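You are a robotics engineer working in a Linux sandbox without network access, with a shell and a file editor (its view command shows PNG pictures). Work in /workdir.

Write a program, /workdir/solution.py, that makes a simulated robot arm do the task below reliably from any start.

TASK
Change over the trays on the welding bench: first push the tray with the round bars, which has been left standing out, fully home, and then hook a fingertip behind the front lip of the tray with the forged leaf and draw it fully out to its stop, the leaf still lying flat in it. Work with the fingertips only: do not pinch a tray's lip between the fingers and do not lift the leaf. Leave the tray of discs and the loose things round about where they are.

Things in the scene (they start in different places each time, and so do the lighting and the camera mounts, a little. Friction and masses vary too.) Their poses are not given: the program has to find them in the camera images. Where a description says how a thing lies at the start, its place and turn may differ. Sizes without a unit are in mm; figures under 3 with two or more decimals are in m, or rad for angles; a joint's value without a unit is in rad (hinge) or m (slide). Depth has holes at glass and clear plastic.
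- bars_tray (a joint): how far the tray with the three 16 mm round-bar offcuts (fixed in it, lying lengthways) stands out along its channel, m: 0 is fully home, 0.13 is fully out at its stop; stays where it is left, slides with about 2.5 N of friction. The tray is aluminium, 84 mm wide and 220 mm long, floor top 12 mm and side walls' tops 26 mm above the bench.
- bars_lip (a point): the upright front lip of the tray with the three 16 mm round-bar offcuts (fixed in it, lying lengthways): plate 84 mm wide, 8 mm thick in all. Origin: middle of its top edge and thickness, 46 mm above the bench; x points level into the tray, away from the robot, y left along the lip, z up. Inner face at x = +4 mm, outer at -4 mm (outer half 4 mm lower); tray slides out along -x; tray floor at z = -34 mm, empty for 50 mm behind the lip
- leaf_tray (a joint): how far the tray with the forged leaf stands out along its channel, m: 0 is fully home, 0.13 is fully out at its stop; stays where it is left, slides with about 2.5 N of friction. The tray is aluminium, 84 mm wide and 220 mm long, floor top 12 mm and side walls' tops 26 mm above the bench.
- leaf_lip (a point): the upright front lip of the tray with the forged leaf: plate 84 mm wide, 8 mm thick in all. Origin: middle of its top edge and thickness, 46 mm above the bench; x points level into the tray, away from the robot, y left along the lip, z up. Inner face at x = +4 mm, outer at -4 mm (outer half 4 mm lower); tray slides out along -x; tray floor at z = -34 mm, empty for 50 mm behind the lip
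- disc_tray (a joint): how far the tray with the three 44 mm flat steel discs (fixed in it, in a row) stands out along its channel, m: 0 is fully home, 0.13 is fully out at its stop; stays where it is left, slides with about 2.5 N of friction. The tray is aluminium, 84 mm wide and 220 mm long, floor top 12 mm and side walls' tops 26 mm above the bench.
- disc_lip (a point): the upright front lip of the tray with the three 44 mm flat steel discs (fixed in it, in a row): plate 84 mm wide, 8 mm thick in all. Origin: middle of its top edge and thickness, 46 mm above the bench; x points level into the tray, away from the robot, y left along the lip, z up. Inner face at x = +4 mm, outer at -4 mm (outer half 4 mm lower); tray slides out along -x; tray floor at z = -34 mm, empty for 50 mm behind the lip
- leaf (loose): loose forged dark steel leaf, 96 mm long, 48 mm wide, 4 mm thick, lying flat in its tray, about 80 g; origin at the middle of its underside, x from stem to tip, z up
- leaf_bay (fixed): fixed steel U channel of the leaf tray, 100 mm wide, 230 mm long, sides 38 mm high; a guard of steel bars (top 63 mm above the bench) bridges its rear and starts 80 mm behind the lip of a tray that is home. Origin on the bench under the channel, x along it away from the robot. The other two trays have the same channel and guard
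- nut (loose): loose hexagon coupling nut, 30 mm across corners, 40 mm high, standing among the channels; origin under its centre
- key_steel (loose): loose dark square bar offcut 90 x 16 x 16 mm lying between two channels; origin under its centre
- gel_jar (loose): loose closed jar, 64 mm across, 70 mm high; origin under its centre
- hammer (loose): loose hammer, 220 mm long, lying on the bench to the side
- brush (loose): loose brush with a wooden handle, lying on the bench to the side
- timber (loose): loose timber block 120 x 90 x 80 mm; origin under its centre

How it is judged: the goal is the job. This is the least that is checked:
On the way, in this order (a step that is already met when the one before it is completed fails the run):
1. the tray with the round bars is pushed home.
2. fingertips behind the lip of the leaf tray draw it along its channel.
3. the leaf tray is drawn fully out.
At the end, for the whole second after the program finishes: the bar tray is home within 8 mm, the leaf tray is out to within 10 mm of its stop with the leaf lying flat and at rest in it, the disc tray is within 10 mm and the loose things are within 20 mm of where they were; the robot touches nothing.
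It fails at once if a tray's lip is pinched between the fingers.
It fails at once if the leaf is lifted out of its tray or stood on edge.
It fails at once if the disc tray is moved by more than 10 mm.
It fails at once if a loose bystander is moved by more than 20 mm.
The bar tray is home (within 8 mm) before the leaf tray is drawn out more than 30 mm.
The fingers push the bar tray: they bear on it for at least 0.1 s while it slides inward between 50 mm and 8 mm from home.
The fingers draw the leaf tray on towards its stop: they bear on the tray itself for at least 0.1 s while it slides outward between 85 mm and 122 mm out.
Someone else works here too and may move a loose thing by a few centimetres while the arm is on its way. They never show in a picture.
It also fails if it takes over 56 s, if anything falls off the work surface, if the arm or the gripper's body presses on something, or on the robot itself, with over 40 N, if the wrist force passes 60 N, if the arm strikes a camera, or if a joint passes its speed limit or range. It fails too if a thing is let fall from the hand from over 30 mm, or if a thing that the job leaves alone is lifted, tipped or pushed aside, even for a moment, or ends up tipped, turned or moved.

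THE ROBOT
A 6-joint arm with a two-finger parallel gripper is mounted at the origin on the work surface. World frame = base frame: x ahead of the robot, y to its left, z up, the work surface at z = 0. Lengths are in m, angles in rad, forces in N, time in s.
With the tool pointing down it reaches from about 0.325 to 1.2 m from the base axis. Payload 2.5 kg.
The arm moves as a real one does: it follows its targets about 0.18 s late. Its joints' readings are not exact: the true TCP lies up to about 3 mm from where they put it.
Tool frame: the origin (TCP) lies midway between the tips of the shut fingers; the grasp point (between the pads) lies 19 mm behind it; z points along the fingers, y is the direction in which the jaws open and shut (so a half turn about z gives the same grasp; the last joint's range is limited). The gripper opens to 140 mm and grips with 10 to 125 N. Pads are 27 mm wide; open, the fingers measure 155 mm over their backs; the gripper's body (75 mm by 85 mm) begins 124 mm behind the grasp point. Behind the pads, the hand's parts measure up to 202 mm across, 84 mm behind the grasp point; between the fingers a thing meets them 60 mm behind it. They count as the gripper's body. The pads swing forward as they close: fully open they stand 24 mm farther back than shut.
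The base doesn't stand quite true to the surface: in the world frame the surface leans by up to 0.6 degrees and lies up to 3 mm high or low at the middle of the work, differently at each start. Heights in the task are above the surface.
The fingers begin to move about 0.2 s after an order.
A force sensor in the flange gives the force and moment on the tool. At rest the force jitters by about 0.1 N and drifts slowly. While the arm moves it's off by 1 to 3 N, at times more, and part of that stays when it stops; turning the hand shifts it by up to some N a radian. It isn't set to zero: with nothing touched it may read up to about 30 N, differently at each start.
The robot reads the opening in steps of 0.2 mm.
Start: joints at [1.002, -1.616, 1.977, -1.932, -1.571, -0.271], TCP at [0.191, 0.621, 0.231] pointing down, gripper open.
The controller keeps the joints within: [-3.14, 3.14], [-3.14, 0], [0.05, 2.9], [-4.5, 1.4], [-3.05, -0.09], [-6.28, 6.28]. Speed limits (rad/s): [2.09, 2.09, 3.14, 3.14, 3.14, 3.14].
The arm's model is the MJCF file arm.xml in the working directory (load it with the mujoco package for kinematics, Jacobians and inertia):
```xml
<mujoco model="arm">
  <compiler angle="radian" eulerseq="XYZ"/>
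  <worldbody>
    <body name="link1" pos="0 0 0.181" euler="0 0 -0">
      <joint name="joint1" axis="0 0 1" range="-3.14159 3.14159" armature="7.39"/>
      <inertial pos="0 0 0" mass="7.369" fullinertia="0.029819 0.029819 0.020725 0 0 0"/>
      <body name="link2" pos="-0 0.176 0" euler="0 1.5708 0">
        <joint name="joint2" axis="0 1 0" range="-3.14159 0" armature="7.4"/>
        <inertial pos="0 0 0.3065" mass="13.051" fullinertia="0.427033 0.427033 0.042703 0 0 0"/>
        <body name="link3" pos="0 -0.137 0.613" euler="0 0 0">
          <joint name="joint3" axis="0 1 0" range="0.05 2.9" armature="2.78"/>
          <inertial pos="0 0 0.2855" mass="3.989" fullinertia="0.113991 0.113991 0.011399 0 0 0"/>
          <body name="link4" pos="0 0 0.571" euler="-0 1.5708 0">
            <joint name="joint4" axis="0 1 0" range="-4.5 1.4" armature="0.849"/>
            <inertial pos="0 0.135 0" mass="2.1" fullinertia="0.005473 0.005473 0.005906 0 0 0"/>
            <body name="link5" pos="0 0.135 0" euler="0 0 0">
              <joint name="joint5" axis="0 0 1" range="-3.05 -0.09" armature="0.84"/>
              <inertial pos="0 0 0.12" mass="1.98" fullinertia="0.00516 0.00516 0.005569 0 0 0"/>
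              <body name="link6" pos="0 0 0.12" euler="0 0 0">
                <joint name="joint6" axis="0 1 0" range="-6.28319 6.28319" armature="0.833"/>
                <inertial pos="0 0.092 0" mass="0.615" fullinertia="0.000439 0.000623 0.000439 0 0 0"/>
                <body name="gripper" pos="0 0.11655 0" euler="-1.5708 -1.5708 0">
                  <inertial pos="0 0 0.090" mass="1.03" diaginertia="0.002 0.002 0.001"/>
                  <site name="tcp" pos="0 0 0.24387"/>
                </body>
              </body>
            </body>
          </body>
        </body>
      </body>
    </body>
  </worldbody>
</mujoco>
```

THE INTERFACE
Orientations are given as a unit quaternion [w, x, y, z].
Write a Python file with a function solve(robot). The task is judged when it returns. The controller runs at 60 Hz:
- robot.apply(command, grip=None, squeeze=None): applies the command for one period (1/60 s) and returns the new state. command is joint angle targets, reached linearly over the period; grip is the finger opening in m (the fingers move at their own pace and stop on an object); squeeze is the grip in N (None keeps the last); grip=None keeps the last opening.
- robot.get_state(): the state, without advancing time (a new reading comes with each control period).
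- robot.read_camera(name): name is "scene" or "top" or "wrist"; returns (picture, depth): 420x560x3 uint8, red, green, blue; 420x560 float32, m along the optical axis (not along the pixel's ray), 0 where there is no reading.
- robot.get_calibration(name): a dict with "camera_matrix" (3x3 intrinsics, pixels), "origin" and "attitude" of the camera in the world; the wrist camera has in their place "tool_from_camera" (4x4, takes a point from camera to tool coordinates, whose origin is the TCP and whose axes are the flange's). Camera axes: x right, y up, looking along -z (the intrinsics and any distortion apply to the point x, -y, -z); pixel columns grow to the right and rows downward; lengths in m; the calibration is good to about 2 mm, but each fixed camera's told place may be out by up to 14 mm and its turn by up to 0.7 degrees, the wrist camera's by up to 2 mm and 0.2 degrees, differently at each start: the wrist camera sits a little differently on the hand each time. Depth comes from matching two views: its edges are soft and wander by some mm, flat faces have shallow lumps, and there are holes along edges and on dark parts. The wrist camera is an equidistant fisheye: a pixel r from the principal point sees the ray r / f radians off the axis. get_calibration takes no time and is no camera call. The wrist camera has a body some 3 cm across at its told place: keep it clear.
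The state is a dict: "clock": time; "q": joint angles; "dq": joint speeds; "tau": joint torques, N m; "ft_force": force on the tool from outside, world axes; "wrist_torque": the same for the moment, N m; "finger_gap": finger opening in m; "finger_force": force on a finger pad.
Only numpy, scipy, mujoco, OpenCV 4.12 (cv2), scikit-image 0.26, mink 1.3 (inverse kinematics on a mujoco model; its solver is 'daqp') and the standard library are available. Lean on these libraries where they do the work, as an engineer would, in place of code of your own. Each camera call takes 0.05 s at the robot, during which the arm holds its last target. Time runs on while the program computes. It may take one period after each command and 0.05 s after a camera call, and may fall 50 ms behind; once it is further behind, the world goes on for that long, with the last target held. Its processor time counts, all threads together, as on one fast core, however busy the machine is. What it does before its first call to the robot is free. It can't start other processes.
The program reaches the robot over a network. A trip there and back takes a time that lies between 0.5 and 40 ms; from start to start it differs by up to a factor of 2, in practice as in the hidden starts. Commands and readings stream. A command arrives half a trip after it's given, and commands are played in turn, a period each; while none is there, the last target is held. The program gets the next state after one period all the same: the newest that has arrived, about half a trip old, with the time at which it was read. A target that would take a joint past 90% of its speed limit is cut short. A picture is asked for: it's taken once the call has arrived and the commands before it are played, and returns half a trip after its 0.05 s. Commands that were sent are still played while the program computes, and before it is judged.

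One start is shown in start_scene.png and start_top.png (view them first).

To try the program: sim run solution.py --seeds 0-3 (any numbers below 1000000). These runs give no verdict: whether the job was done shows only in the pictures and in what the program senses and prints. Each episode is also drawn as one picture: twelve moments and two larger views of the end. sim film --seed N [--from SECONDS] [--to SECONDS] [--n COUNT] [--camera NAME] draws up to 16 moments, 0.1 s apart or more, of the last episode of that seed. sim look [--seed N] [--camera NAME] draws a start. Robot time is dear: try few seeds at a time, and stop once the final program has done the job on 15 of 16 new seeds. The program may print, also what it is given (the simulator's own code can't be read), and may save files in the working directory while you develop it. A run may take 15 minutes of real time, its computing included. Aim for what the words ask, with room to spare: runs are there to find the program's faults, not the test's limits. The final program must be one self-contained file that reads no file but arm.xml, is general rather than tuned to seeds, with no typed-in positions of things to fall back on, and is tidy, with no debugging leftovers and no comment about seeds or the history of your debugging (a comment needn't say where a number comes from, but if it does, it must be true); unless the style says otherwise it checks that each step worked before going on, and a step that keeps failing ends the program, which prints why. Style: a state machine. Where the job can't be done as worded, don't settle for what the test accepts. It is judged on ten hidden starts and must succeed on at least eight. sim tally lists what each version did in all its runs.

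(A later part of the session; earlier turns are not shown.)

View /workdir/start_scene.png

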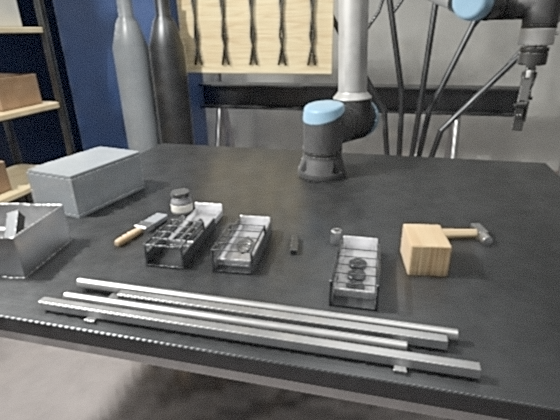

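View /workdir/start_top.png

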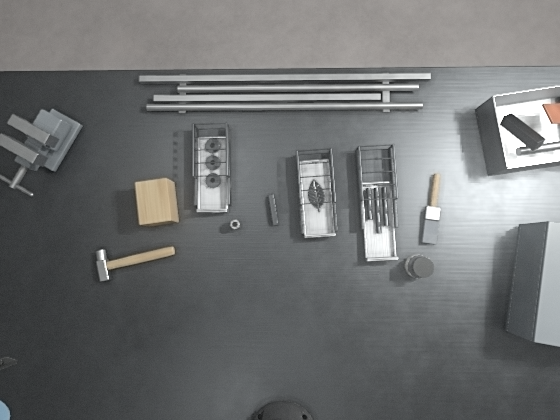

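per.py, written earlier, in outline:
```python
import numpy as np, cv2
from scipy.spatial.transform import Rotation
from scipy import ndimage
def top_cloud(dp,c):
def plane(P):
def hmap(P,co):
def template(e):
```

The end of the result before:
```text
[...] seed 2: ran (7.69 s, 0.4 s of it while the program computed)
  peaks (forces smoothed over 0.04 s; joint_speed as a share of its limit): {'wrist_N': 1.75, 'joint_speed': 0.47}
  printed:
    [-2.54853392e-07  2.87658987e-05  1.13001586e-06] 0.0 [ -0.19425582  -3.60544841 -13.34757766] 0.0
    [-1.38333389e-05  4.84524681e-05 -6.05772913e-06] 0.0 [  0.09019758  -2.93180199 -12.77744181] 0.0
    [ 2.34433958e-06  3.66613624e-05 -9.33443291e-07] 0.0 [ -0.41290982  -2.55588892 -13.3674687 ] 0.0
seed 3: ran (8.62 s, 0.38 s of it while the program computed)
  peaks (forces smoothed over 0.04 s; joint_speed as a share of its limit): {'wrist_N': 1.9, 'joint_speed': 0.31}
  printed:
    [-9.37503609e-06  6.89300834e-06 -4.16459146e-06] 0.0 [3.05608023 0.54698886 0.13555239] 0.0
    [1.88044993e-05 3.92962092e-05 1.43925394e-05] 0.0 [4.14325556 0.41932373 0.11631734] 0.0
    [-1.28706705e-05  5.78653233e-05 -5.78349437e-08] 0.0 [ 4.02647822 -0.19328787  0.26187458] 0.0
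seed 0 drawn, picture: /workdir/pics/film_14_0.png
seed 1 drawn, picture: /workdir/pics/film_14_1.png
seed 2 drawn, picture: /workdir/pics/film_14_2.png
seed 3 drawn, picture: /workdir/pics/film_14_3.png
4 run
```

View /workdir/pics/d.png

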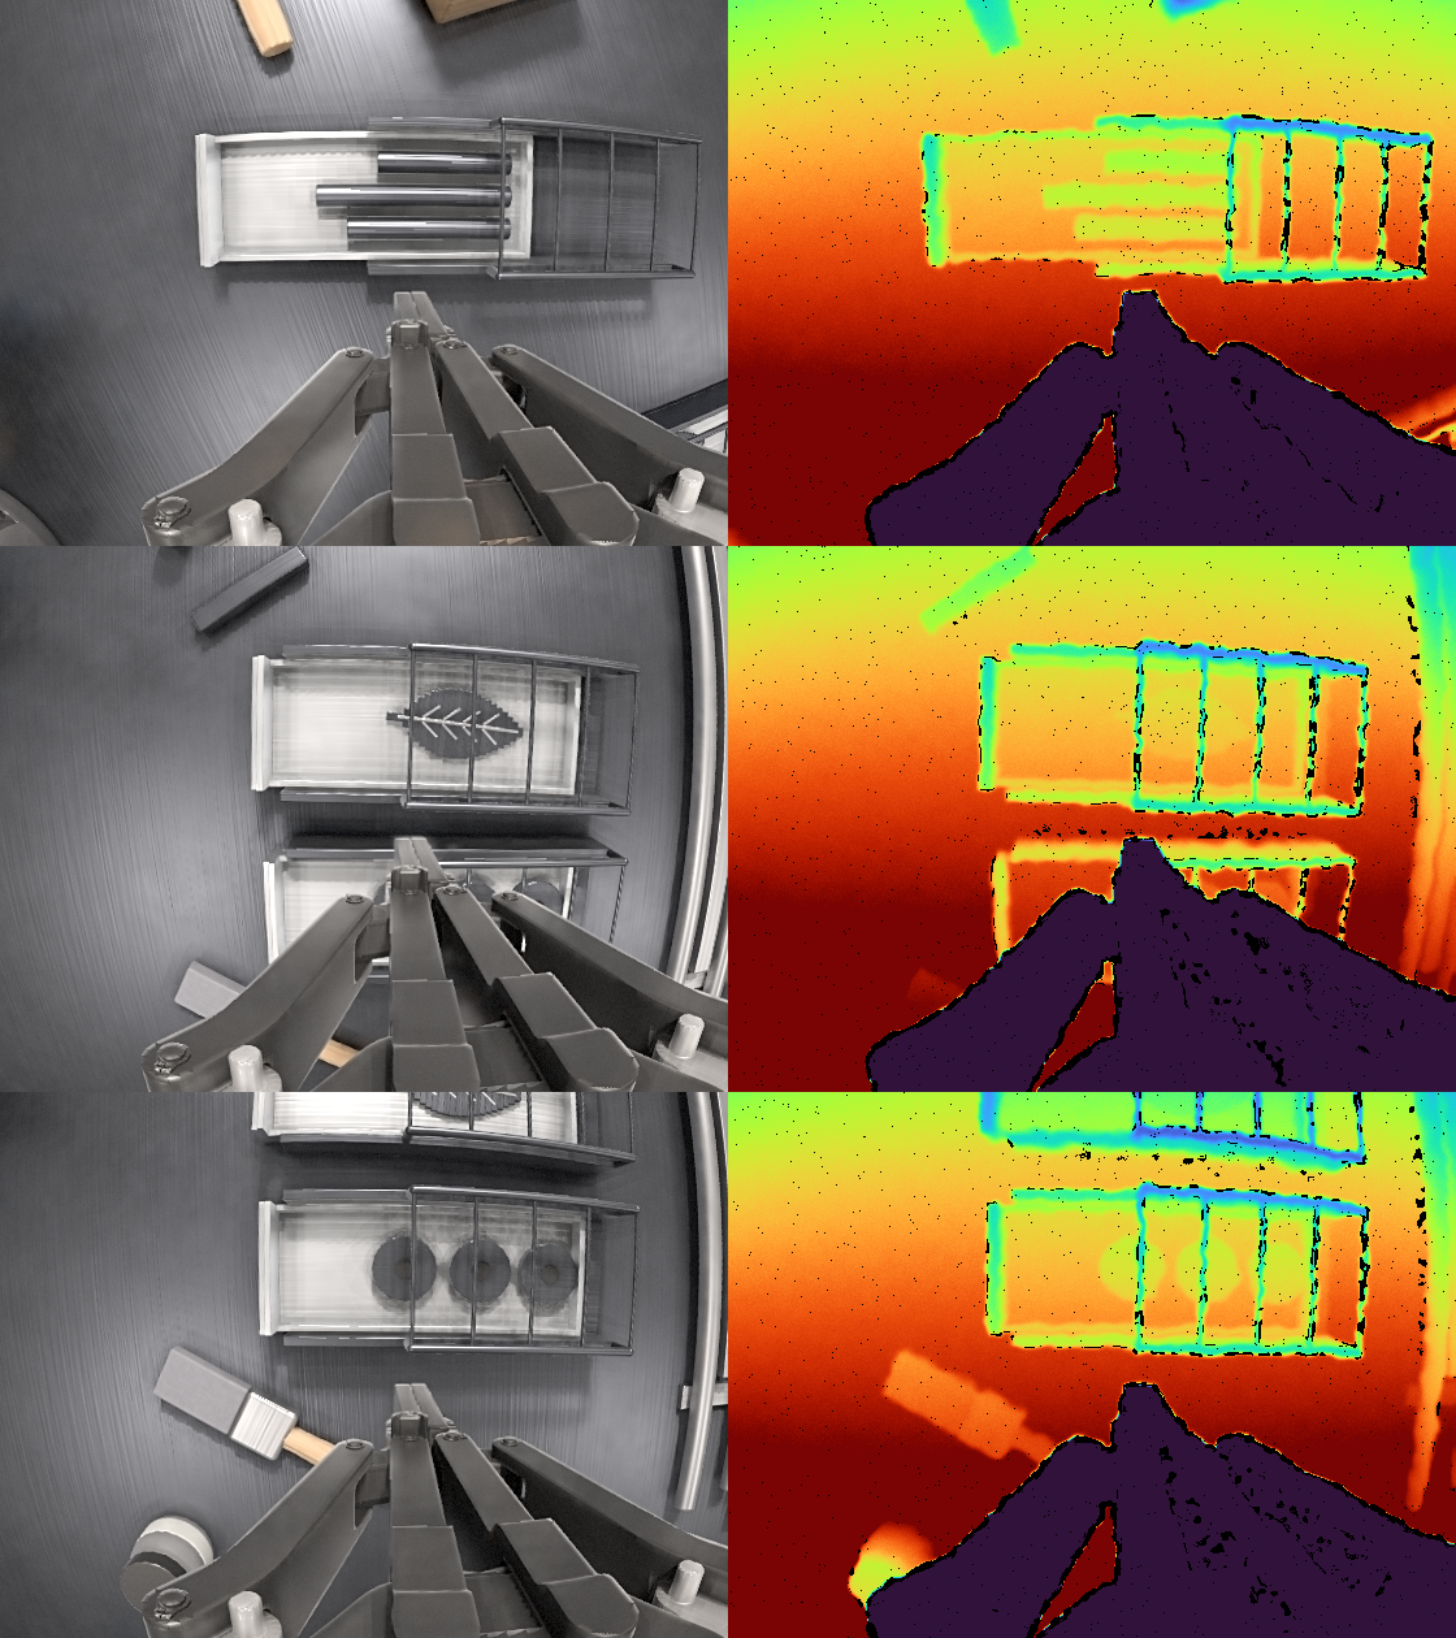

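```bash
cd /workdir; cat > w.py <<'E'
import pickle,glob,cv2,numpy as np
from per import *
def wc(dp,cal,p,R):
    K=cal['camera_matrix'];v,u=np.mgrid[:420,:560];x=(u-K[0,2])/K[0,0];y=(v-K[1,2])/K[1,1];r=np.hypot(x,y)+1e-9;k=np.tan(r)/r
    C=np.stack([x*k,-y*k,-np.ones_like(x)],-1)*dp[...,None];T=cal['tool_from_camera'];Tl=C@T[:3,:3].T+T[:3,3]
    return Tl@R.T+p,Tl
rows=[]
for f in sorted(glob.glob('data/s_*')):
  d=pickle.load(open(f,'rb'));r=[]
  for (im,dp),s,(p,R),(h,yaw,e) in d['w']:
    P,Tl=wc(dp,d['wrist_cal'],p,R);k=(dp>0)&(P[...,2]<.1);co=plane(P[k]);P=P[k]
    z=P[:,2]-P[:,:2]@co[:2]-co[2];print(co.round(4),np.std(z[abs(z)<.003]).round(4))
    ax=np.array([np.cos(yaw),np.sin(yaw)]);S=(P[:,:2]-h)@ax;T=(P[:,:2]-h)@[-ax[1],ax[0]]
    i=((.07-T)*1000).round().astype(int);j=((S+.15)*1000).round().astype(int);kk=(i>=0)&(i<140)&(j>=0)&(j<400)
    H=np.full((140,400),-1.);np.maximum.at(H,(i[kk],j[kk]),z[kk])
    v=cv2.applyColorMap(np.clip(H/.07*255,0,255).astype('uint8'),cv2.COLORMAP_TURBO);v[H<-.5]=0;v[:6,::50]=255;r.append(v)
  rows.append(np.hstack(r))
k=(dp>0)&(Tl[...,2]<.02);F=Tl[k]
for z in np.arange(0,-.14,-.01):
    m=F[(F[:,2]<z)&(F[:,2]>z-.01)&(F[:,0]>-.005)]
    if len(m):print(round(z,2),len(m),np.percentile(m[:,1],[1,99]).round(4),np.percentile(m[:,0],99).round(4))
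cv2.imwrite('pics/d.png',cv2.resize(np.vstack(rows),None,fx=1.5,fy=1.5,interpolation=0))
E
python w.py
```

View /workdir/pics/d.png

View /workdir/pics/film_14_0.png

```text
[-0.0025  0.0063 -0.0037] 0.0008
[-0.0015  0.0088 -0.0037] 0.0008
[-0.001   0.0099 -0.0034] 0.0008
[ 0.0034  0.0013 -0.0043] 0.0008
[ 0.0036  0.0033 -0.0047] 0.0008
[ 0.0041  0.0046 -0.0044] 0.0008
[-0.0082  0.0056  0.0063] 0.0008
[-0.0079  0.0069  0.0058] 0.0008
[-0.0069  0.0095  0.006 ] 0.0008
[-0.0142 -0.002   0.0073] 0.0008
[-0.014  -0.0001  0.0067] 0.0008
[-0.0132  0.0019  0.007 ] 0.0008
0.0 62 [-0.0105  0.0152] 0.0127
-0.01 107 [-0.0093  0.0154] 0.0132
-0.02 129 [-0.0153  0.0135] 0.013
-0.03 154 [-0.0312  0.0402] 0.0132
-0.04 136 [-0.0338  0.0398] 0.0146
-0.05 178 [-0.0335  0.0428] 0.017
-0.06 599 [-0.0331  0.0342] 0.0185
-0.07 1271 [-0.0341  0.0363] 0.0181
-0.08 2442 [-0.0361  0.0331] 0.0122
-0.09 1929 [-0.0403  0.0389] 0.012
-0.1 2901 [-0.0413  0.041 ] 0.012
-0.11 3330 [-0.0455  0.0427] 0.0121
-0.12 3948 [-0.0476  0.0444] 0.0123
-0.13 4045 [-0.0517  0.0494] 0.0165
-0.14 6832 [-0.0578  0.0499] 0.0172
```

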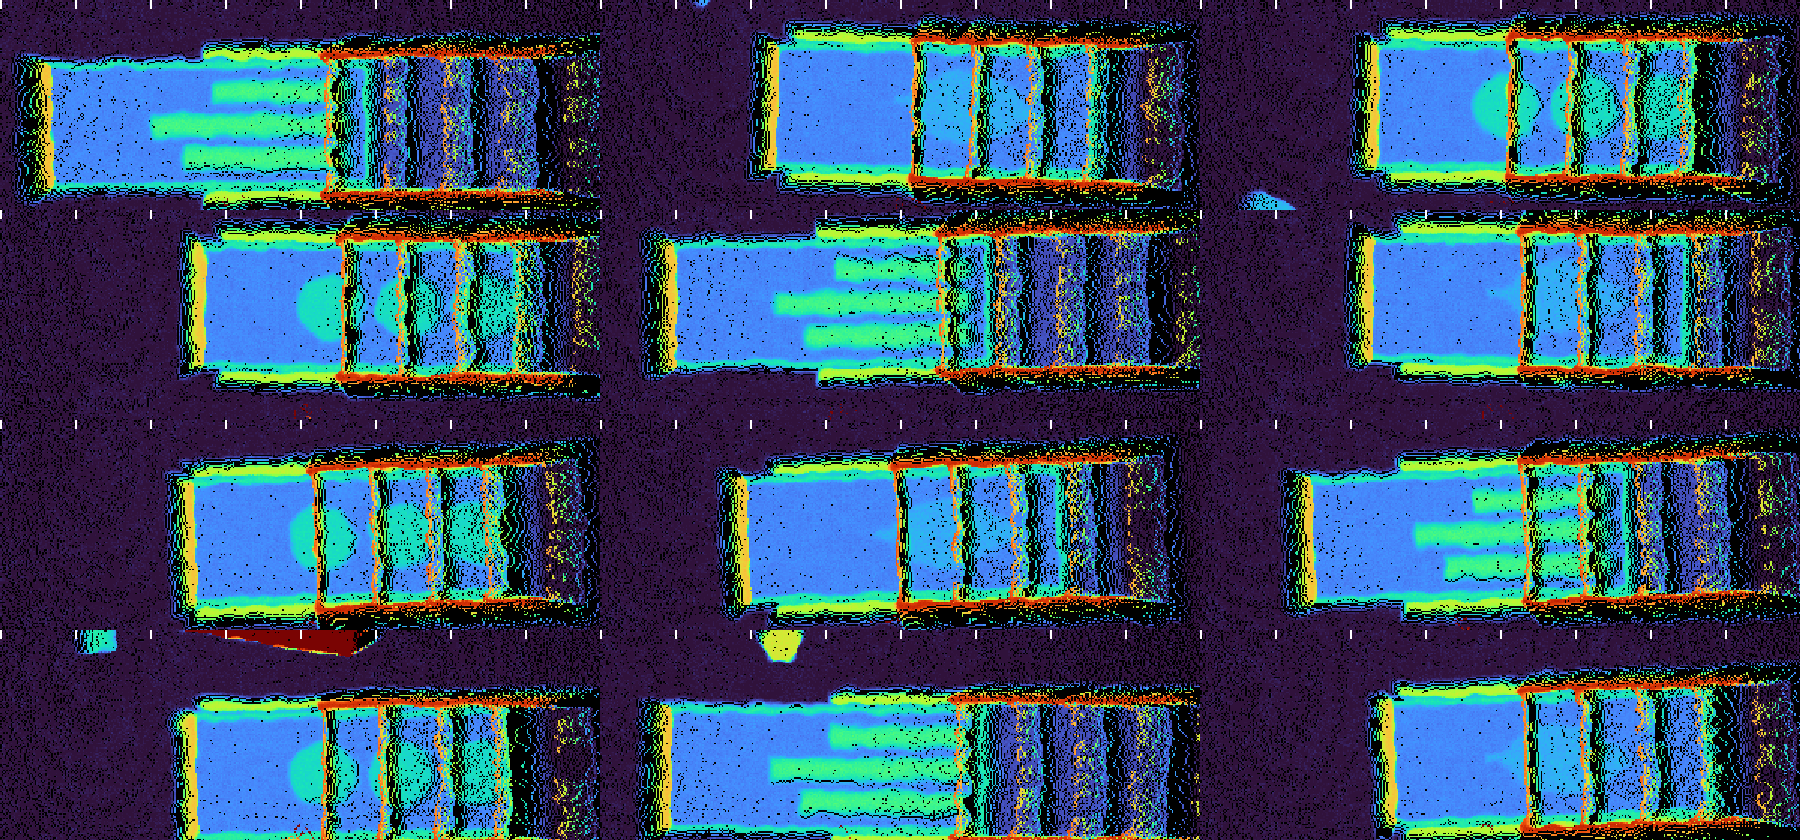

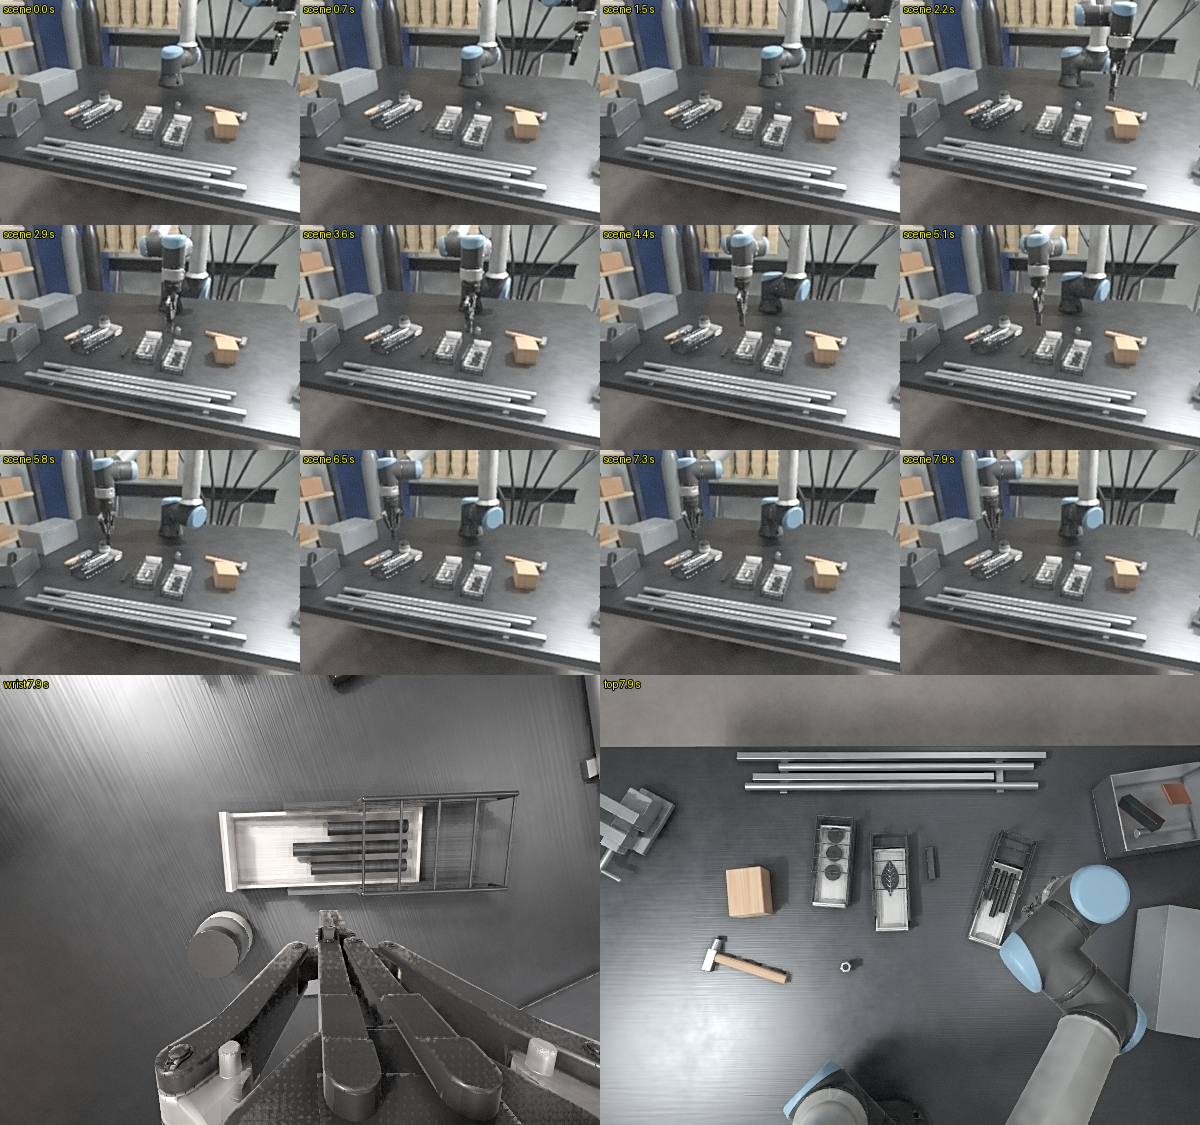

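```bash
cd /workdir; cat > solution.py <<'E'
"""Tray change-over: push the bar tray home, then draw the leaf tray out to its stop.

The top camera finds the three channels and tells the trays apart by their contents;
the wrist camera measures a tray before and after it is moved. The fingers stay shut
and point down with the jaw axis along the channel, so that only the back of one
fingertip meets a lip. Each stroke ends on the feel of the tray's stop.

Channel coordinates: s runs into the channel from the lip of a tray that is home,
t to the left of the centre line, h up from the bench.
"""
import itertools
from collections import Counter
from dataclasses import dataclass, replace

import cv2
import mink
import mujoco
import numpy as np
from scipy import ndimage
from scipy.spatial.transform import Rotation

PERIOD = 1 / 60
UP = np.array([0.0, 0.0, 1.0])

# Trays and channels, m.
TRAVEL = 0.130
TRAY_HALF_WIDTH = 0.042
LIP_HALF_THICKNESS = 0.004
RAIL_T = 0.0475             # middle of a channel side and of the guard rail above it
GUARD_BAR_S = 0.082         # middle of the guard's first cross bar

# The shut hand, m: (height above the tips, half size along s, half size along t).
TIP_HALF_THICKNESS = 0.0075
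HAND_OUTLINE = ((0.0, 0.010, 0.014), (0.030, 0.040, 0.019))
CAMERA_S, CAMERA_T = -0.024, 0.066      # wrist camera from the TCP in the working attitude

# Working figures.
TRAVEL_HEIGHT = 0.125       # of the tips; the tallest loose thing is 0.08
TIP_HEIGHT = 0.028          # below the lip's top, above the tray's floor and walls
LIP_GAP = 0.013             # left between fingertip and lip on the way down
STROKE_SPEED, CREEP_SPEED, STROKE_ACCEL = 0.05, 0.006, 0.06
CREEP_ZONE, OVERTRAVEL = 0.005, 0.010
TOUCH_FORCE = 8.0           # N
END_TOLERANCE = 0.004
MAX_TRIES = 3
LAST_STROKE_TIME = 44.0     # s; a stroke begun later could not be finished and checked


class StepFailed(Exception):
    """A step did not work; it may be tried again."""


@dataclass(frozen=True)
class Tray:
    home: np.ndarray        # world xy of the lip when the tray is home
    yaw: float
    out: float              # how far the tray stands out
    bench: np.ndarray       # the bench's plane: z = bench . (x, y, 1)

    @property
    def axis(self):
        return np.array([np.cos(self.yaw), np.sin(self.yaw), 0.0])

    @property
    def left(self):
        return np.array([-np.sin(self.yaw), np.cos(self.yaw), 0.0])

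    def to_world(self, s, t, h):
        xy = self.home + np.multiply.outer(s, self.axis[:2]) + np.multiply.outer(t, self.left[:2])
        z = xy @ self.bench[:2] + self.bench[2] + h
        return np.concatenate([xy, z[..., None]], axis=-1)

    def to_channel(self, points):
        xy = points[:, :2] - self.home
        return xy @ self.axis[:2], xy @ self.left[:2], height_above(self.bench, points)


# ------------------------------------------------------------------ seeing

class View:
    """A picture with its depth as world points."""

    def __init__(self, picture, depth, matrix, origin, rotation, fisheye):
        self.grey = cv2.cvtColor(picture, cv2.COLOR_RGB2GRAY).astype(np.float32)
        self.focal, self.centre = np.diag(matrix)[:2], matrix[:2, 2]
        self.origin, self.rotation, self.fisheye = origin, rotation, fisheye
        rows, cols = np.nonzero(depth > 0)
        xy = (np.c_[cols, rows] - self.centre) / self.focal
        if fisheye:
            angle = np.maximum(np.hypot(*xy.T), 1e-9)
            xy *= (np.tan(angle) / angle)[:, None]
        rays = np.c_[xy[:, 0], -xy[:, 1], -np.ones(len(xy))]
        self.points = (rays * depth[rows, cols, None]) @ rotation.T + origin

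    def brightness_at(self, grid):
        """The picture resampled at a 2-D grid of world points."""
        local = (grid - self.origin) @ self.rotation
        xy = local[..., :2] * [1, -1] / -local[..., 2:]
        if self.fisheye:
            radius = np.maximum(np.linalg.norm(xy, axis=-1, keepdims=True), 1e-9)
            xy *= np.arctan(radius) / radius
        pixels = (xy * self.focal + self.centre).astype(np.float32)
        return cv2.remap(self.grey, pixels, None, cv2.INTER_LINEAR)


def height_above(plane, points):
    return points[:, 2] - points[:, :2] @ plane[:2] - plane[2]


def fit_bench(points):
    points = points[np.abs(points[:, 2]) < 0.04][::5]
    if len(points) < 500:
        raise StepFailed("too little of the bench is in view")
    plane = np.array([0.0, 0.0, np.median(points[:, 2])])
    for band in (0.012, 0.008, 0.005, 0.004, 0.003):
        near = points[np.abs(height_above(plane, points)) < band]
        plane = np.linalg.lstsq(np.c_[near[:, :2], np.ones(len(near))], near[:, 2], rcond=None)[0]
    return plane


MAP_CELL = 0.004
MAP_CORNER = np.array([0.20, -0.60])        # the height map covers the bench ahead of the robot
MAP_SHAPE = (215, 300)
PATTERN_LEAD, PATTERN_SIDE = 4, 15          # cells of a pattern ahead of the lip and to each side


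def height_map(points):
    """The bench's plane and a grid of mean heights above it, holes filled."""
    cells = np.round((points[:, :2] - MAP_CORNER) / MAP_CELL).astype(int)
    inside = np.all((cells >= 0) & (cells < MAP_SHAPE), axis=1)
    points, index = points[inside], np.ravel_multi_index(cells[inside].T, MAP_SHAPE)
    bench = fit_bench(points)
    heights = np.clip(height_above(bench, points), -0.005, 0.08)
    count = np.bincount(index, minlength=np.prod(MAP_SHAPE)).reshape(MAP_SHAPE)
    total = np.bincount(index, heights, np.prod(MAP_SHAPE)).reshape(MAP_SHAPE)
    nearest = ndimage.distance_transform_edt(count == 0, return_distances=False, return_indices=True)
    return bench, (total / np.maximum(count, 1))[tuple(nearest)].astype(np.float32)


def channel_pattern(out_cells):
    """A channel and its tray as they look in the top camera's soft depth."""
    s, t = MAP_CELL * np.mgrid[-out_cells - PATTERN_LEAD:62, -PATTERN_SIDE:PATTERN_SIDE + 1]
    t, behind_lip = np.abs(t), s + out_cells * MAP_CELL
    tray = (behind_lip > 0) & (behind_lip < 0.216) & (t < TRAY_HALF_WIDTH)
    sides = (t > 0.038) & (t < 0.053)
    guard = (s > 0.078) & (s < 0.23)
    h = np.where(tray, 0.016, 0.0)
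    h[(np.abs(behind_lip) < 0.007) & (t < TRAY_HALF_WIDTH)] = 0.038
    h[sides & (s > 0) & (s < 0.23)] = 0.030
    h[guard & (t < 0.038)] += 0.012
    h[guard & sides] = 0.048
    return cv2.GaussianBlur(h.astype(np.float32), (0, 0), 0.9)


def find_channels(view):
    """The three best separate matches of the channel pattern, over place, turn and extension."""
    bench, heights = height_map(view.points)
    extensions = range(0, 35, 2)
    patterns = [channel_pattern(cells) for cells in extensions]
    middle = np.array(MAP_SHAPE) / 2
    matches = []
    for yaw in np.radians(np.arange(-36, 37, 3)):
        turn = Rotation.from_euler("z", yaw).as_matrix()[:2, :2]
        turned = ndimage.affine_transform(heights, turn, middle - turn @ middle, order=1)
        scores = np.stack([
            cv2.matchTemplate(np.pad(turned, ((cells, 0), (0, 0))), pattern, cv2.TM_CCOEFF_NORMED)
            for cells, pattern in zip(extensions, patterns)])
        best = scores.max(axis=0)
        for i, j in np.argwhere((best == ndimage.maximum_filter(best, 15)) & (best > 0.55)):
            under = turned[i:i + 62, j:j + 2 * PATTERN_SIDE + 1]
            if np.mean(under > 0.068) > 0.1:        # higher than a guard: not a channel
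                continue
            cell = turn @ (np.array([i + PATTERN_LEAD, j + PATTERN_SIDE]) - middle) + middle
            out = extensions[scores[:, i, j].argmax()] * MAP_CELL
            matches.append((best[i, j], Tray(MAP_CORNER + cell * MAP_CELL, yaw, out, bench)))
    trays = []
    for _, tray in sorted(matches, key=lambda match: -match[0]):
        centre = tray.to_world(0.115, 0.0, 0.0)[None]
        if all(abs(other.to_channel(centre)[1][0]) > 0.085 for other in trays):
            trays.append(tray)
    if len(trays) < 3:
        raise StepFailed(f"found {len(trays)} of the 3 channels")
    return trays[:3]


def content_scores(view, tray):
    """How well the dark shapes on the tray's floor match bars, a leaf and discs."""
    step, slack = 0.002, 0.010
    s, t = np.mgrid[0.040 - slack:0.210 + slack:step, -0.032 - slack:0.032 + slack:step]
    floor = view.brightness_at(tray.to_world(s - tray.out, t, 0.018))
    s, t = np.mgrid[0.040:0.210:step, -0.032:0.032:step]
    bars = [(np.abs(t - side) < 0.008) & (s > start) & (s < 0.200)
            for side, start in ((0.022, 0.110), (0.0, 0.070), (-0.022, 0.090))]
    discs = [np.hypot(s - centre, t) < 0.022 for centre in (0.086, 0.136, 0.186)]
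    shapes = {
        "bars": [np.any(bars, axis=0)],
        "discs": [np.any(discs, axis=0)],
        "leaf": [np.hypot((s - centre) / 0.040, t / 0.022) < 1 for centre in np.arange(0.09, 0.18, 0.015)],
    }

    def score(shape):
        pattern = cv2.GaussianBlur(1 - shape.astype(np.float32), (0, 0), 1.0)
        return float(cv2.matchTemplate(floor, pattern, cv2.TM_CCOEFF_NORMED).max())

    return {name: max(map(score, options)) for name, options in shapes.items()}


def identify(view, trays):
    scores = [content_scores(view, tray) for tray in trays]
    names = max(itertools.permutations(scores[0]),
                key=lambda order: sum(score[name] for score, name in zip(scores, order)))
    return dict(zip(names, trays))


def fit_rails(points, tray):
    """Correct the channel's centre line and turn from its two sides and guard rails."""
    s, t, h = tray.to_channel(points)
    high = (h > 0.034) & (h < 0.068) & (s > 0.0) & (s < 0.20) & (np.abs(t) < 0.09)
    s, t = s[high] - 0.1, t[high]
    edges = np.arange(-0.1, 0.1005, 0.001)
    best = (0, 0.0, 0.0)
    for slope in np.arange(-0.16, 0.161, 0.01):
        counts = ndimage.uniform_filter1d(np.histogram(t - slope * s, edges)[0].astype(float), 5)
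        shifts = np.arange(-0.035, 0.0351, 0.001)
        both = np.minimum(*(np.interp(shifts + side, edges[1:] - 0.0005, counts) for side in (-RAIL_T, RAIL_T)))
        best = max(best, (both.max(), shifts[both.argmax()], slope))
    _, shift, slope = best
    for _ in range(3):
        across = t - shift - slope * s
        on_rail = np.abs(np.abs(across) - RAIL_T) < 0.006
        side = np.sign(across[on_rail])
        if min(np.sum(side > 0), np.sum(side < 0)) < 150:
            raise StepFailed("the channel's sides are not in view")
        shift, slope, _ = np.linalg.lstsq(np.c_[np.ones(len(side)), s[on_rail], side], t[on_rail], rcond=None)[0]
    return replace(tray, home=tray.home + (shift - 0.1 * slope) * tray.left[:2], yaw=tray.yaw + np.arctan(slope))


def crossbar_place(s, t, what, last=False):
    """s of the first (or last) ridge that spans the tray's width among the given points."""
    counts, edges, _ = np.histogram2d(s, t, [np.arange(-0.2, 0.2, 0.001), np.linspace(-0.035, 0.035, 15)])
    spans = np.mean(ndimage.maximum_filter1d(counts, 5, axis=0) > 1, axis=1) > 0.6
    labels, found = ndimage.label(spans)
    if not found:
        raise StepFailed(f"{what} is not in view")
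    ridge = edges[:-1][labels == (found if last else 1)]
    return float(np.median(s[(s > ridge[0]) & (s < ridge[-1] + 0.001) & (np.abs(t) < 0.035)]))


def measure_tray(view, tray):
    """Refine a tray's place, turn and extension from a wrist view."""
    points = view.points[view.points[:, 2] < 0.10]
    tray = fit_rails(points, replace(tray, bench=fit_bench(points)))
    s, t, h = tray.to_channel(points)
    at_guard = (h > 0.052) & (h < 0.068) & (s > GUARD_BAR_S - 0.05)
    home = crossbar_place(s[at_guard], t[at_guard], "the guard") - GUARD_BAR_S
    at_lip = (h > 0.040) & (h < 0.051) & (s > home - TRAVEL - 0.015) & (s < home + 0.015)
    lip = crossbar_place(s[at_lip], t[at_lip], "the tray's lip", last=True)
    return replace(tray, home=tray.home + home * tray.axis[:2], out=home - lip)


def occupied(view, tray, s_range, t_range, h_range):
    """Whether more than a few stray depth points lie in a box of channel coordinates."""
    inside = [(low < value) & (value < high)
              for value, (low, high) in zip(tray.to_channel(view.points), (s_range, t_range, h_range))]
    return np.all(inside, axis=0).sum() > 40


def free_pushing_line(view, tray, start):
    """The t nearest the lip's middle at which the hand can come down at s = start."""
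    lip_blur = -tray.out - 0.018
    for margin in (0.012, 0.005):
        for t in (0.0, 0.012, -0.012, 0.024, -0.024):
            if not any(occupied(view, tray, (start - along - margin, lip_blur),
                                (t - across - margin, t + across + margin), (TIP_HEIGHT + rise - margin, 0.10))
                       for rise, along, across in HAND_OUTLINE):
                return t
    raise StepFailed("there is no room for the fingers before the bar tray's lip")


# ------------------------------------------------------------------ moving

class Arm:
    """Cartesian moves of the shut hand, pointing down with its jaw axis at a given heading."""

    def __init__(self, robot):
        self.robot = robot
        model = mujoco.MjModel.from_xml_path("arm.xml")
        self.target, self.measured = mink.Configuration(model), mink.Configuration(model)
        self.task = mink.FrameTask("tcp", "site", position_cost=1.0, orientation_cost=1.0)
        self.limits = [mink.ConfigurationLimit(model)]
        self.state = robot.get_state()
        self.target.update(self.state["q"])
        self.position, rotation = self.pose()
        self.yaw = np.arctan2(rotation[1, 1], rotation[0, 1])

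    def pose(self):
        self.measured.update(self.state["q"])
        tool = self.measured.get_transform_frame_to_world("tcp", "site")
        return tool.translation(), tool.rotation().as_matrix()

    def command(self, position, yaw):
        c, s = np.cos(yaw), np.sin(yaw)
        rotation = mink.SO3.from_matrix(np.array([[-s, c, 0], [c, s, 0], [0, 0, -1.0]]))
        self.task.set_target(mink.SE3.from_rotation_and_translation(rotation, position))
        for _ in range(2):
            velocity = mink.solve_ik(self.target, [self.task], PERIOD, "daqp", damping=1e-6, limits=self.limits)
            self.target.integrate_inplace(velocity, PERIOD)
        self.position, self.yaw = position, yaw
        self.state = self.robot.apply(self.target.q, grip=0.0, squeeze=40.0)

    def settle(self):
        for _ in range(60):
            self.command(self.position, self.yaw)
            if np.linalg.norm(self.pose()[0] - self.position) < 0.0004 and np.abs(self.state["dq"]).max() < 0.006:
                return

    def resting_force(self):
        readings = []
        for _ in range(6):
            self.command(self.position, self.yaw)
            readings.append(self.state["ft_force"])
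        return np.mean(readings, axis=0)

    @staticmethod
    def ease(duration):
        u = np.linspace(0, 1, int(duration / PERIOD) + 1)[1:]
        return u ** 3 * (10 - 15 * u + 6 * u ** 2)

    def travel(self, position, yaw):
        """Swing round the base to a place above the work."""
        start, end = (np.array([np.hypot(*p[:2]), np.arctan2(p[1], p[0]), p[2], heading])
                      for p, heading in ((self.position, self.yaw), (position, yaw)))
        for u in self.ease(0.6 + 2.0 * np.linalg.norm(position - self.position) + 0.5 * abs(yaw - self.yaw)):
            radius, bearing, z, heading = start + u * (end - start)
            self.command(np.array([radius * np.cos(bearing), radius * np.sin(bearing), z]), heading)
        self.settle()

    def shift(self, offset, duration):
        start = self.position
        for u in self.ease(duration):
            self.command(start + u * offset, self.yaw)

    def lower(self, depth):
        """Go straight down; give way upwards at any touch."""
        start, zero = self.position, self.resting_force()
        for u in self.ease(1.8):
            self.command(start - u * depth * UP, self.yaw)
            if (self.state["ft_force"] - zero) @ UP > TOUCH_FORCE:
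                self.position = self.pose()[0]
                self.shift(start - self.position, 1.0)
                raise StepFailed("the fingers met something on the way down")
        self.settle()

    def stroke(self, direction, length):
        """Slide to a stop expected after `length`, creeping at the end, then let go of the lip.

        Returns how far the hand had gone when it felt resistance, or None if it felt none.
        """
        start, zero = self.position, self.resting_force()
        gone, speed, felt = 0.0, 0.0, None
        while gone < length + OVERTRAVEL and felt is None:
            braking = np.sqrt(CREEP_SPEED ** 2 + 2 * STROKE_ACCEL * max(length - CREEP_ZONE - gone, 0.0))
            speed = min(speed + STROKE_ACCEL * PERIOD, STROKE_SPEED, braking)
            gone += speed * PERIOD
            self.command(start + gone * direction, self.yaw)
            if (zero - self.state["ft_force"]) @ direction > TOUCH_FORCE:
                self.position = self.pose()[0]
                felt = (self.position - start) @ direction
        self.shift(-min(LIP_GAP, gone) * direction, 0.5)
        self.settle()
        return felt

    def view(self, camera):
        picture, depth = self.robot.read_camera(camera)
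        calibration = self.robot.get_calibration(camera)
        if camera == "wrist":
            (position, tool), mount = self.pose(), calibration["tool_from_camera"]
            origin, rotation = position + tool @ mount[:3, 3], tool @ mount[:3, :3]
        else:
            origin = calibration["origin"]
            rotation = Rotation.from_quat(calibration["attitude"], scalar_first=True).as_matrix()
        return View(picture, depth, calibration["camera_matrix"], origin, rotation, fisheye=camera == "wrist")


# ------------------------------------------------------------------ the job

class ChangeOver:
    """The state machine. A state returns the next one, or raises StepFailed."""

    def __init__(self, robot):
        self.arm = Arm(robot)
        self.trays = {}
        self.view = None        # the latest wrist view

    def run(self):
        retry_from = {
            self.survey: self.survey,
            self.find_bars: self.find_bars,
            self.lower_before_lip: self.find_bars,
            self.push_home: self.find_bars,
            self.check_bars: self.find_bars,
            self.find_leaf: self.find_leaf,
            self.hook_lip: self.find_leaf,
            self.draw_out: self.find_leaf,
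            self.check_leaf: self.find_leaf,
        }
        failures = Counter()
        state = self.survey
        while state is not None:
            name = state.__name__
            if state in (self.lower_before_lip, self.hook_lip) and self.arm.state["clock"] > LAST_STROKE_TIME:
                print(f"Stopped: no time is left for {name}.")
                return
            try:
                state = state()
            except StepFailed as why:
                failures[name] += 1
                if failures[name] == MAX_TRIES:
                    print(f"Stopped: {name} failed {MAX_TRIES} times: {why}.")
                    return
                print(f"{name}: {why}; trying again.")
                state = retry_from[state]
        print("Done: the bar tray is home and the leaf tray is out with the leaf flat in it.")

    def survey(self):
        view = self.arm.view("top")
        self.trays = identify(view, find_channels(view))
        return self.find_bars

    def find_bars(self):
        tray = self.inspect("bars")
        return self.find_leaf if tray.out < END_TOLERANCE else self.lower_before_lip

    def lower_before_lip(self):
        tray = self.trays["bars"]
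        s = -tray.out - LIP_HALF_THICKNESS - LIP_GAP - TIP_HALF_THICKNESS
        self.come_down(tray, s, free_pushing_line(self.view, tray, s))
        return self.push_home

    def push_home(self):
        self.slide("bars", 0.0)
        return self.check_bars

    def check_bars(self):
        tray = self.inspect("bars")
        if tray.out > END_TOLERANCE:
            raise StepFailed(f"the bar tray still stands out {tray.out * 1000:.0f} mm")
        return self.find_leaf

    def find_leaf(self):
        tray = self.inspect("leaf")
        return self.check_leaf if tray.out > TRAVEL - END_TOLERANCE else self.hook_lip

    def hook_lip(self):
        tray = self.trays["leaf"]
        if occupied(self.view, tray, (-TRAVEL - LIP_HALF_THICKNESS, -tray.out - 0.020), (-0.038, 0.038), (0.010, 0.10)):
            raise StepFailed("something stands in the leaf tray's way")
        self.come_down(tray, -tray.out + LIP_HALF_THICKNESS + LIP_GAP + TIP_HALF_THICKNESS, 0.0)
        return self.draw_out

    def draw_out(self):
        self.slide("leaf", TRAVEL)
        return self.check_leaf

    def check_leaf(self):
        tray = self.inspect("leaf")
        if tray.out < TRAVEL - END_TOLERANCE:
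            raise StepFailed(f"the leaf tray is only {tray.out * 1000:.0f} mm out")
        if occupied(self.view, tray, (0.02 - tray.out, 0.19 - tray.out), (-0.028, 0.028), (0.026, 0.10)):
            raise StepFailed("the leaf does not lie flat")
        return None

    def inspect(self, name):
        """Hold the wrist camera between a tray's lip and its guard, measure it and confirm its contents."""
        tray = self.trays[name]
        s = (GUARD_BAR_S - tray.out) / 2 - 0.01
        self.arm.travel(tray.to_world(s - CAMERA_S, -CAMERA_T, TRAVEL_HEIGHT), tray.yaw)
        self.view = self.arm.view("wrist")
        tray = measure_tray(self.view, tray)
        scores = content_scores(self.view, tray)
        seen = max(scores, key=scores.get)
        if seen != name:
            raise StepFailed(f"the tray taken for that of the {name} seems to hold the {seen}")
        print(f"{self.arm.state['clock']:.1f} s: the tray of the {name} stands out {tray.out * 1000:.1f} mm.")
        self.trays[name] = tray
        return tray

    def come_down(self, tray, s, t):
        self.arm.travel(tray.to_world(s, t, TRAVEL_HEIGHT), tray.yaw)
        self.arm.lower(TRAVEL_HEIGHT - TIP_HEIGHT)

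    def slide(self, name, goal):
        """Take a tray to the stop at extension `goal` and lift the fingers clear."""
        tray = self.trays[name]
        way = tray.to_world(-goal, 0.0, 0.0) - tray.to_world(-tray.out, 0.0, 0.0)
        length = np.linalg.norm(way)
        felt = self.arm.stroke(way / length, length + LIP_GAP)
        self.arm.shift((TRAVEL_HEIGHT - TIP_HEIGHT) * UP, 1.0)
        self.trays[name] = replace(tray, out=goal)
        if felt is None:
            raise StepFailed("the fingers felt no stop")
        short = length + LIP_GAP - felt
        if short > OVERTRAVEL:
            raise StepFailed(f"the fingers met resistance {short * 1000:.0f} mm before the stop")


def solve(robot):
    ChangeOver(robot).run()
E
cat > off.py <<'E'
import pickle,glob,numpy as np,time
from solution import *
def top(d):
    c=d['top_cal'];return View(*d['top'],c['camera_matrix'],c['origin'],Rotation.from_quat(c['attitude'],scalar_first=True).as_matrix(),False)
r=lambda s:{k:round(v,2) for k,v in s.items()}
for f in sorted(glob.glob('data/g_*')):
    v=top(pickle.load(open(f,'rb')));t0=time.process_time();T=identify(v,find_channels(v))
    print(round(time.process_time()-t0,2),[(n,round(t.out,3),r(content_scores(v,t))) for n,t in T.items()])
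for f in sorted(glob.glob('data/s_*')):
    d=pickle.load(open(f,'rb'));c=d['wrist_cal'];M=c['tool_from_camera']
    for w,s,(p,R),(h,yaw,e) in d['w']:
        t0=time.process_time();v=View(*w,c['camera_matrix'],p+R@M[:3,3],R@M[:3,:3],True)
        t=measure_tray(v,Tray(h,yaw,e,np.zeros(3)));dt=time.process_time()-t0
        u=measure_tray(v,Tray(h+[.015,-.01],yaw+.04,e,np.zeros(3)))
        print(round(dt,2),(t.home-h).round(4),round(np.degrees(t.yaw-yaw),1),round(t.out,4),e,r(content_scores(v,t)),(u.home-t.home).round(4),round(u.yaw-t.yaw,4),free_pushing_line(v,t,-t.out-.0245))
E
python off.py
```

```text
1.03 [('bars', 0.064, {'bars': 0.75, 'discs': 0.46, 'leaf': 0.56}), ('leaf', 0.016, {'bars': 0.44, 'discs': 0.31, 'leaf': 0.83}), ('discs', 0.016, {'bars': 0.47, 'discs': 0.84, 'leaf': 0.57})]
1.02 [('bars', 0.104, {'bars': 0.74, 'discs': 0.45, 'leaf': 0.55}), ('discs', 0.008, {'bars': 0.38, 'discs': 0.85, 'leaf': 0.51}), ('leaf', 0.032, {'bars': 0.39, 'discs': 0.38, 'leaf': 0.87})]
1.0 [('discs', 0.016, {'bars': 0.36, 'discs': 0.86, 'leaf': 0.47}), ('bars', 0.104, {'bars': 0.8, 'discs': 0.26, 'leaf': 0.47}), ('leaf', 0.024, {'bars': 0.49, 'discs': 0.26, 'leaf': 0.77})]
0.84 [('discs', 0.008, {'bars': 0.27, 'discs': 0.86, 'leaf': 0.49}), ('leaf', 0.024, {'bars': 0.48, 'discs': 0.31, 'leaf': 0.78}), ('bars', 0.096, {'bars': 0.77, 'discs': 0.45, 'leaf': 0.53})]
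0.75 [('leaf', 0.04, {'bars': 0.42, 'discs': 0.35, 'leaf': 0.88}), ('discs', 0.016, {'bars': 0.29, 'discs': 0.93, 'leaf': 0.59}), ('bars', 0.128, {'bars': 0.83, 'discs': 0.4, 'leaf': 0.59})]
0.74 [('discs', 0.008, {'bars': 0.36, 'discs': 0.91, 'leaf': 0.54}), ('bars', 0.104, {'bars': 0.91, 'discs': 0.46, 'leaf': 0.49}), ('leaf', 0.032, {'bars': 0.46, 'discs': 0.3, 'leaf': 0.83})]
0.75 [('bars', 0.096, {'bars': 0.87, 'discs': 0.49, 'leaf': 0.5}), ('discs', 0.016, {'bars': 0.32, 'discs': 0.87, 'leaf': 0.54}), ('leaf', 0.016, {'bars': 0.4, 'discs': 0.31, 'leaf': 0.86})]
0.75 [('bars', 0.08, {'bars': 0.76, 'discs': 0.37, 'leaf': 0.59}), ('discs', 0.0, {'bars': 0.3, 'discs': 0.92, 'leaf': 0.54}), ('leaf', 0.032, {'bars': 0.44, 'discs': 0.31, 'leaf': 0.87})]
0.75 [('bars', 0.136, {'bars': 0.84, 'discs': 0.36, 'leaf': 0.49}), ('discs', 0.024, {'bars': 0.38, 'discs': 0.88, 'leaf': 0.5}), ('leaf', 0.032, {'bars': 0.48, 'discs': 0.29, 'leaf': 0.8})]
0.77 [('bars', 0.128, {'bars': 0.69, 'discs': 0.45, 'leaf': 0.56}), ('leaf', 0.016, {'bars': 0.46, 'discs': 0.27, 'leaf': 0.81}), ('discs', 0.008, {'bars': 0.39, 'discs': 0.87, 'leaf': 0.5})]
0.14 [-0.0182 -0.0074] 0.3 0.1032 0.112 {'bars': 0.83, 'discs': 0.32, 'leaf': 0.44} [0.0001 0.0001] -0.0007 0.0
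0.16 [ 0.0151 -0.0022] -1.3 0.0497 0.016 {'bars': 0.44, 'discs': 0.3, 'leaf': 0.69} [-0. -0.] 0.0002 0.0
0.17 [-0.0266  0.0015] -0.4 0.0078 0.024 {'bars': 0.42, 'discs': 0.78, 'leaf': 0.47} [0. 0.] -0.0004 0.0
0.16 [-0.0059  0.0045] -0.2 0.0128 0.016 {'bars': 0.27, 'discs': 0.75, 'leaf': 0.49} [ 0.     -0.0001] 0.001 0.0
0.17 [-0.0089  0.0056] 0.8 0.0958 0.10400000000000001 {'bars': 0.68, 'discs': 0.42, 'leaf': 0.46} [ 0.     -0.0001] 0.0005 0.0
0.16 [-0.0175  0.0123] -0.4 0.0199 0.032 {'bars': 0.4, 'discs': 0.34, 'leaf': 0.72} [-0.     -0.0001] 0.0004 0.0
0.23 [-0.023  -0.0089] 2.1 0.001 0.008 {'bars': 0.43, 'discs': 0.82, 'leaf': 0.53} [-0. -0.] 0.0002 0.0
0.19 [-0.0342 -0.0089] 1.9 0.02 0.048 {'bars': 0.46, 'discs': 0.27, 'leaf': 0.72} [0.0001 0.    ] -0.0002 0.0
0.19 [-0.0178 -0.0009] 2.1 0.0608 0.07200000000000001 {'bars': 0.74, 'discs': 0.46, 'leaf': 0.52} [-0.     -0.0001] 0.0005 0.0
0.18 [-0.0154 -0.0277] 0.8 0.0054 0.032 {'bars': 0.44, 'discs': 0.8, 'leaf': 0.53} [0.     0.0002] -0.0017 0.0
Traceback (most recent call last):
  File "/workdir/off.py", line 13, in <module>
    t=measure_tray(v,Tray(h,yaw,e,np.zeros(3)));dt=time.process_time()-t0
  File "/workdir/solution.py", line 255, in measure_tray
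    home = crossbar_place(s[at_guard], t[at_guard], "the guard") - GUARD_BAR_S
           ~~~~~~~~~~~~~~^^^^^^^^^^^^^^^^^^^^^^^^^^^^^^^^^^^^^^^
  File "/workdir/solution.py", line 244, in crossbar_place
    raise StepFailed(f"{what} is not in view")
solution.StepFailed: the guard is not in view
```

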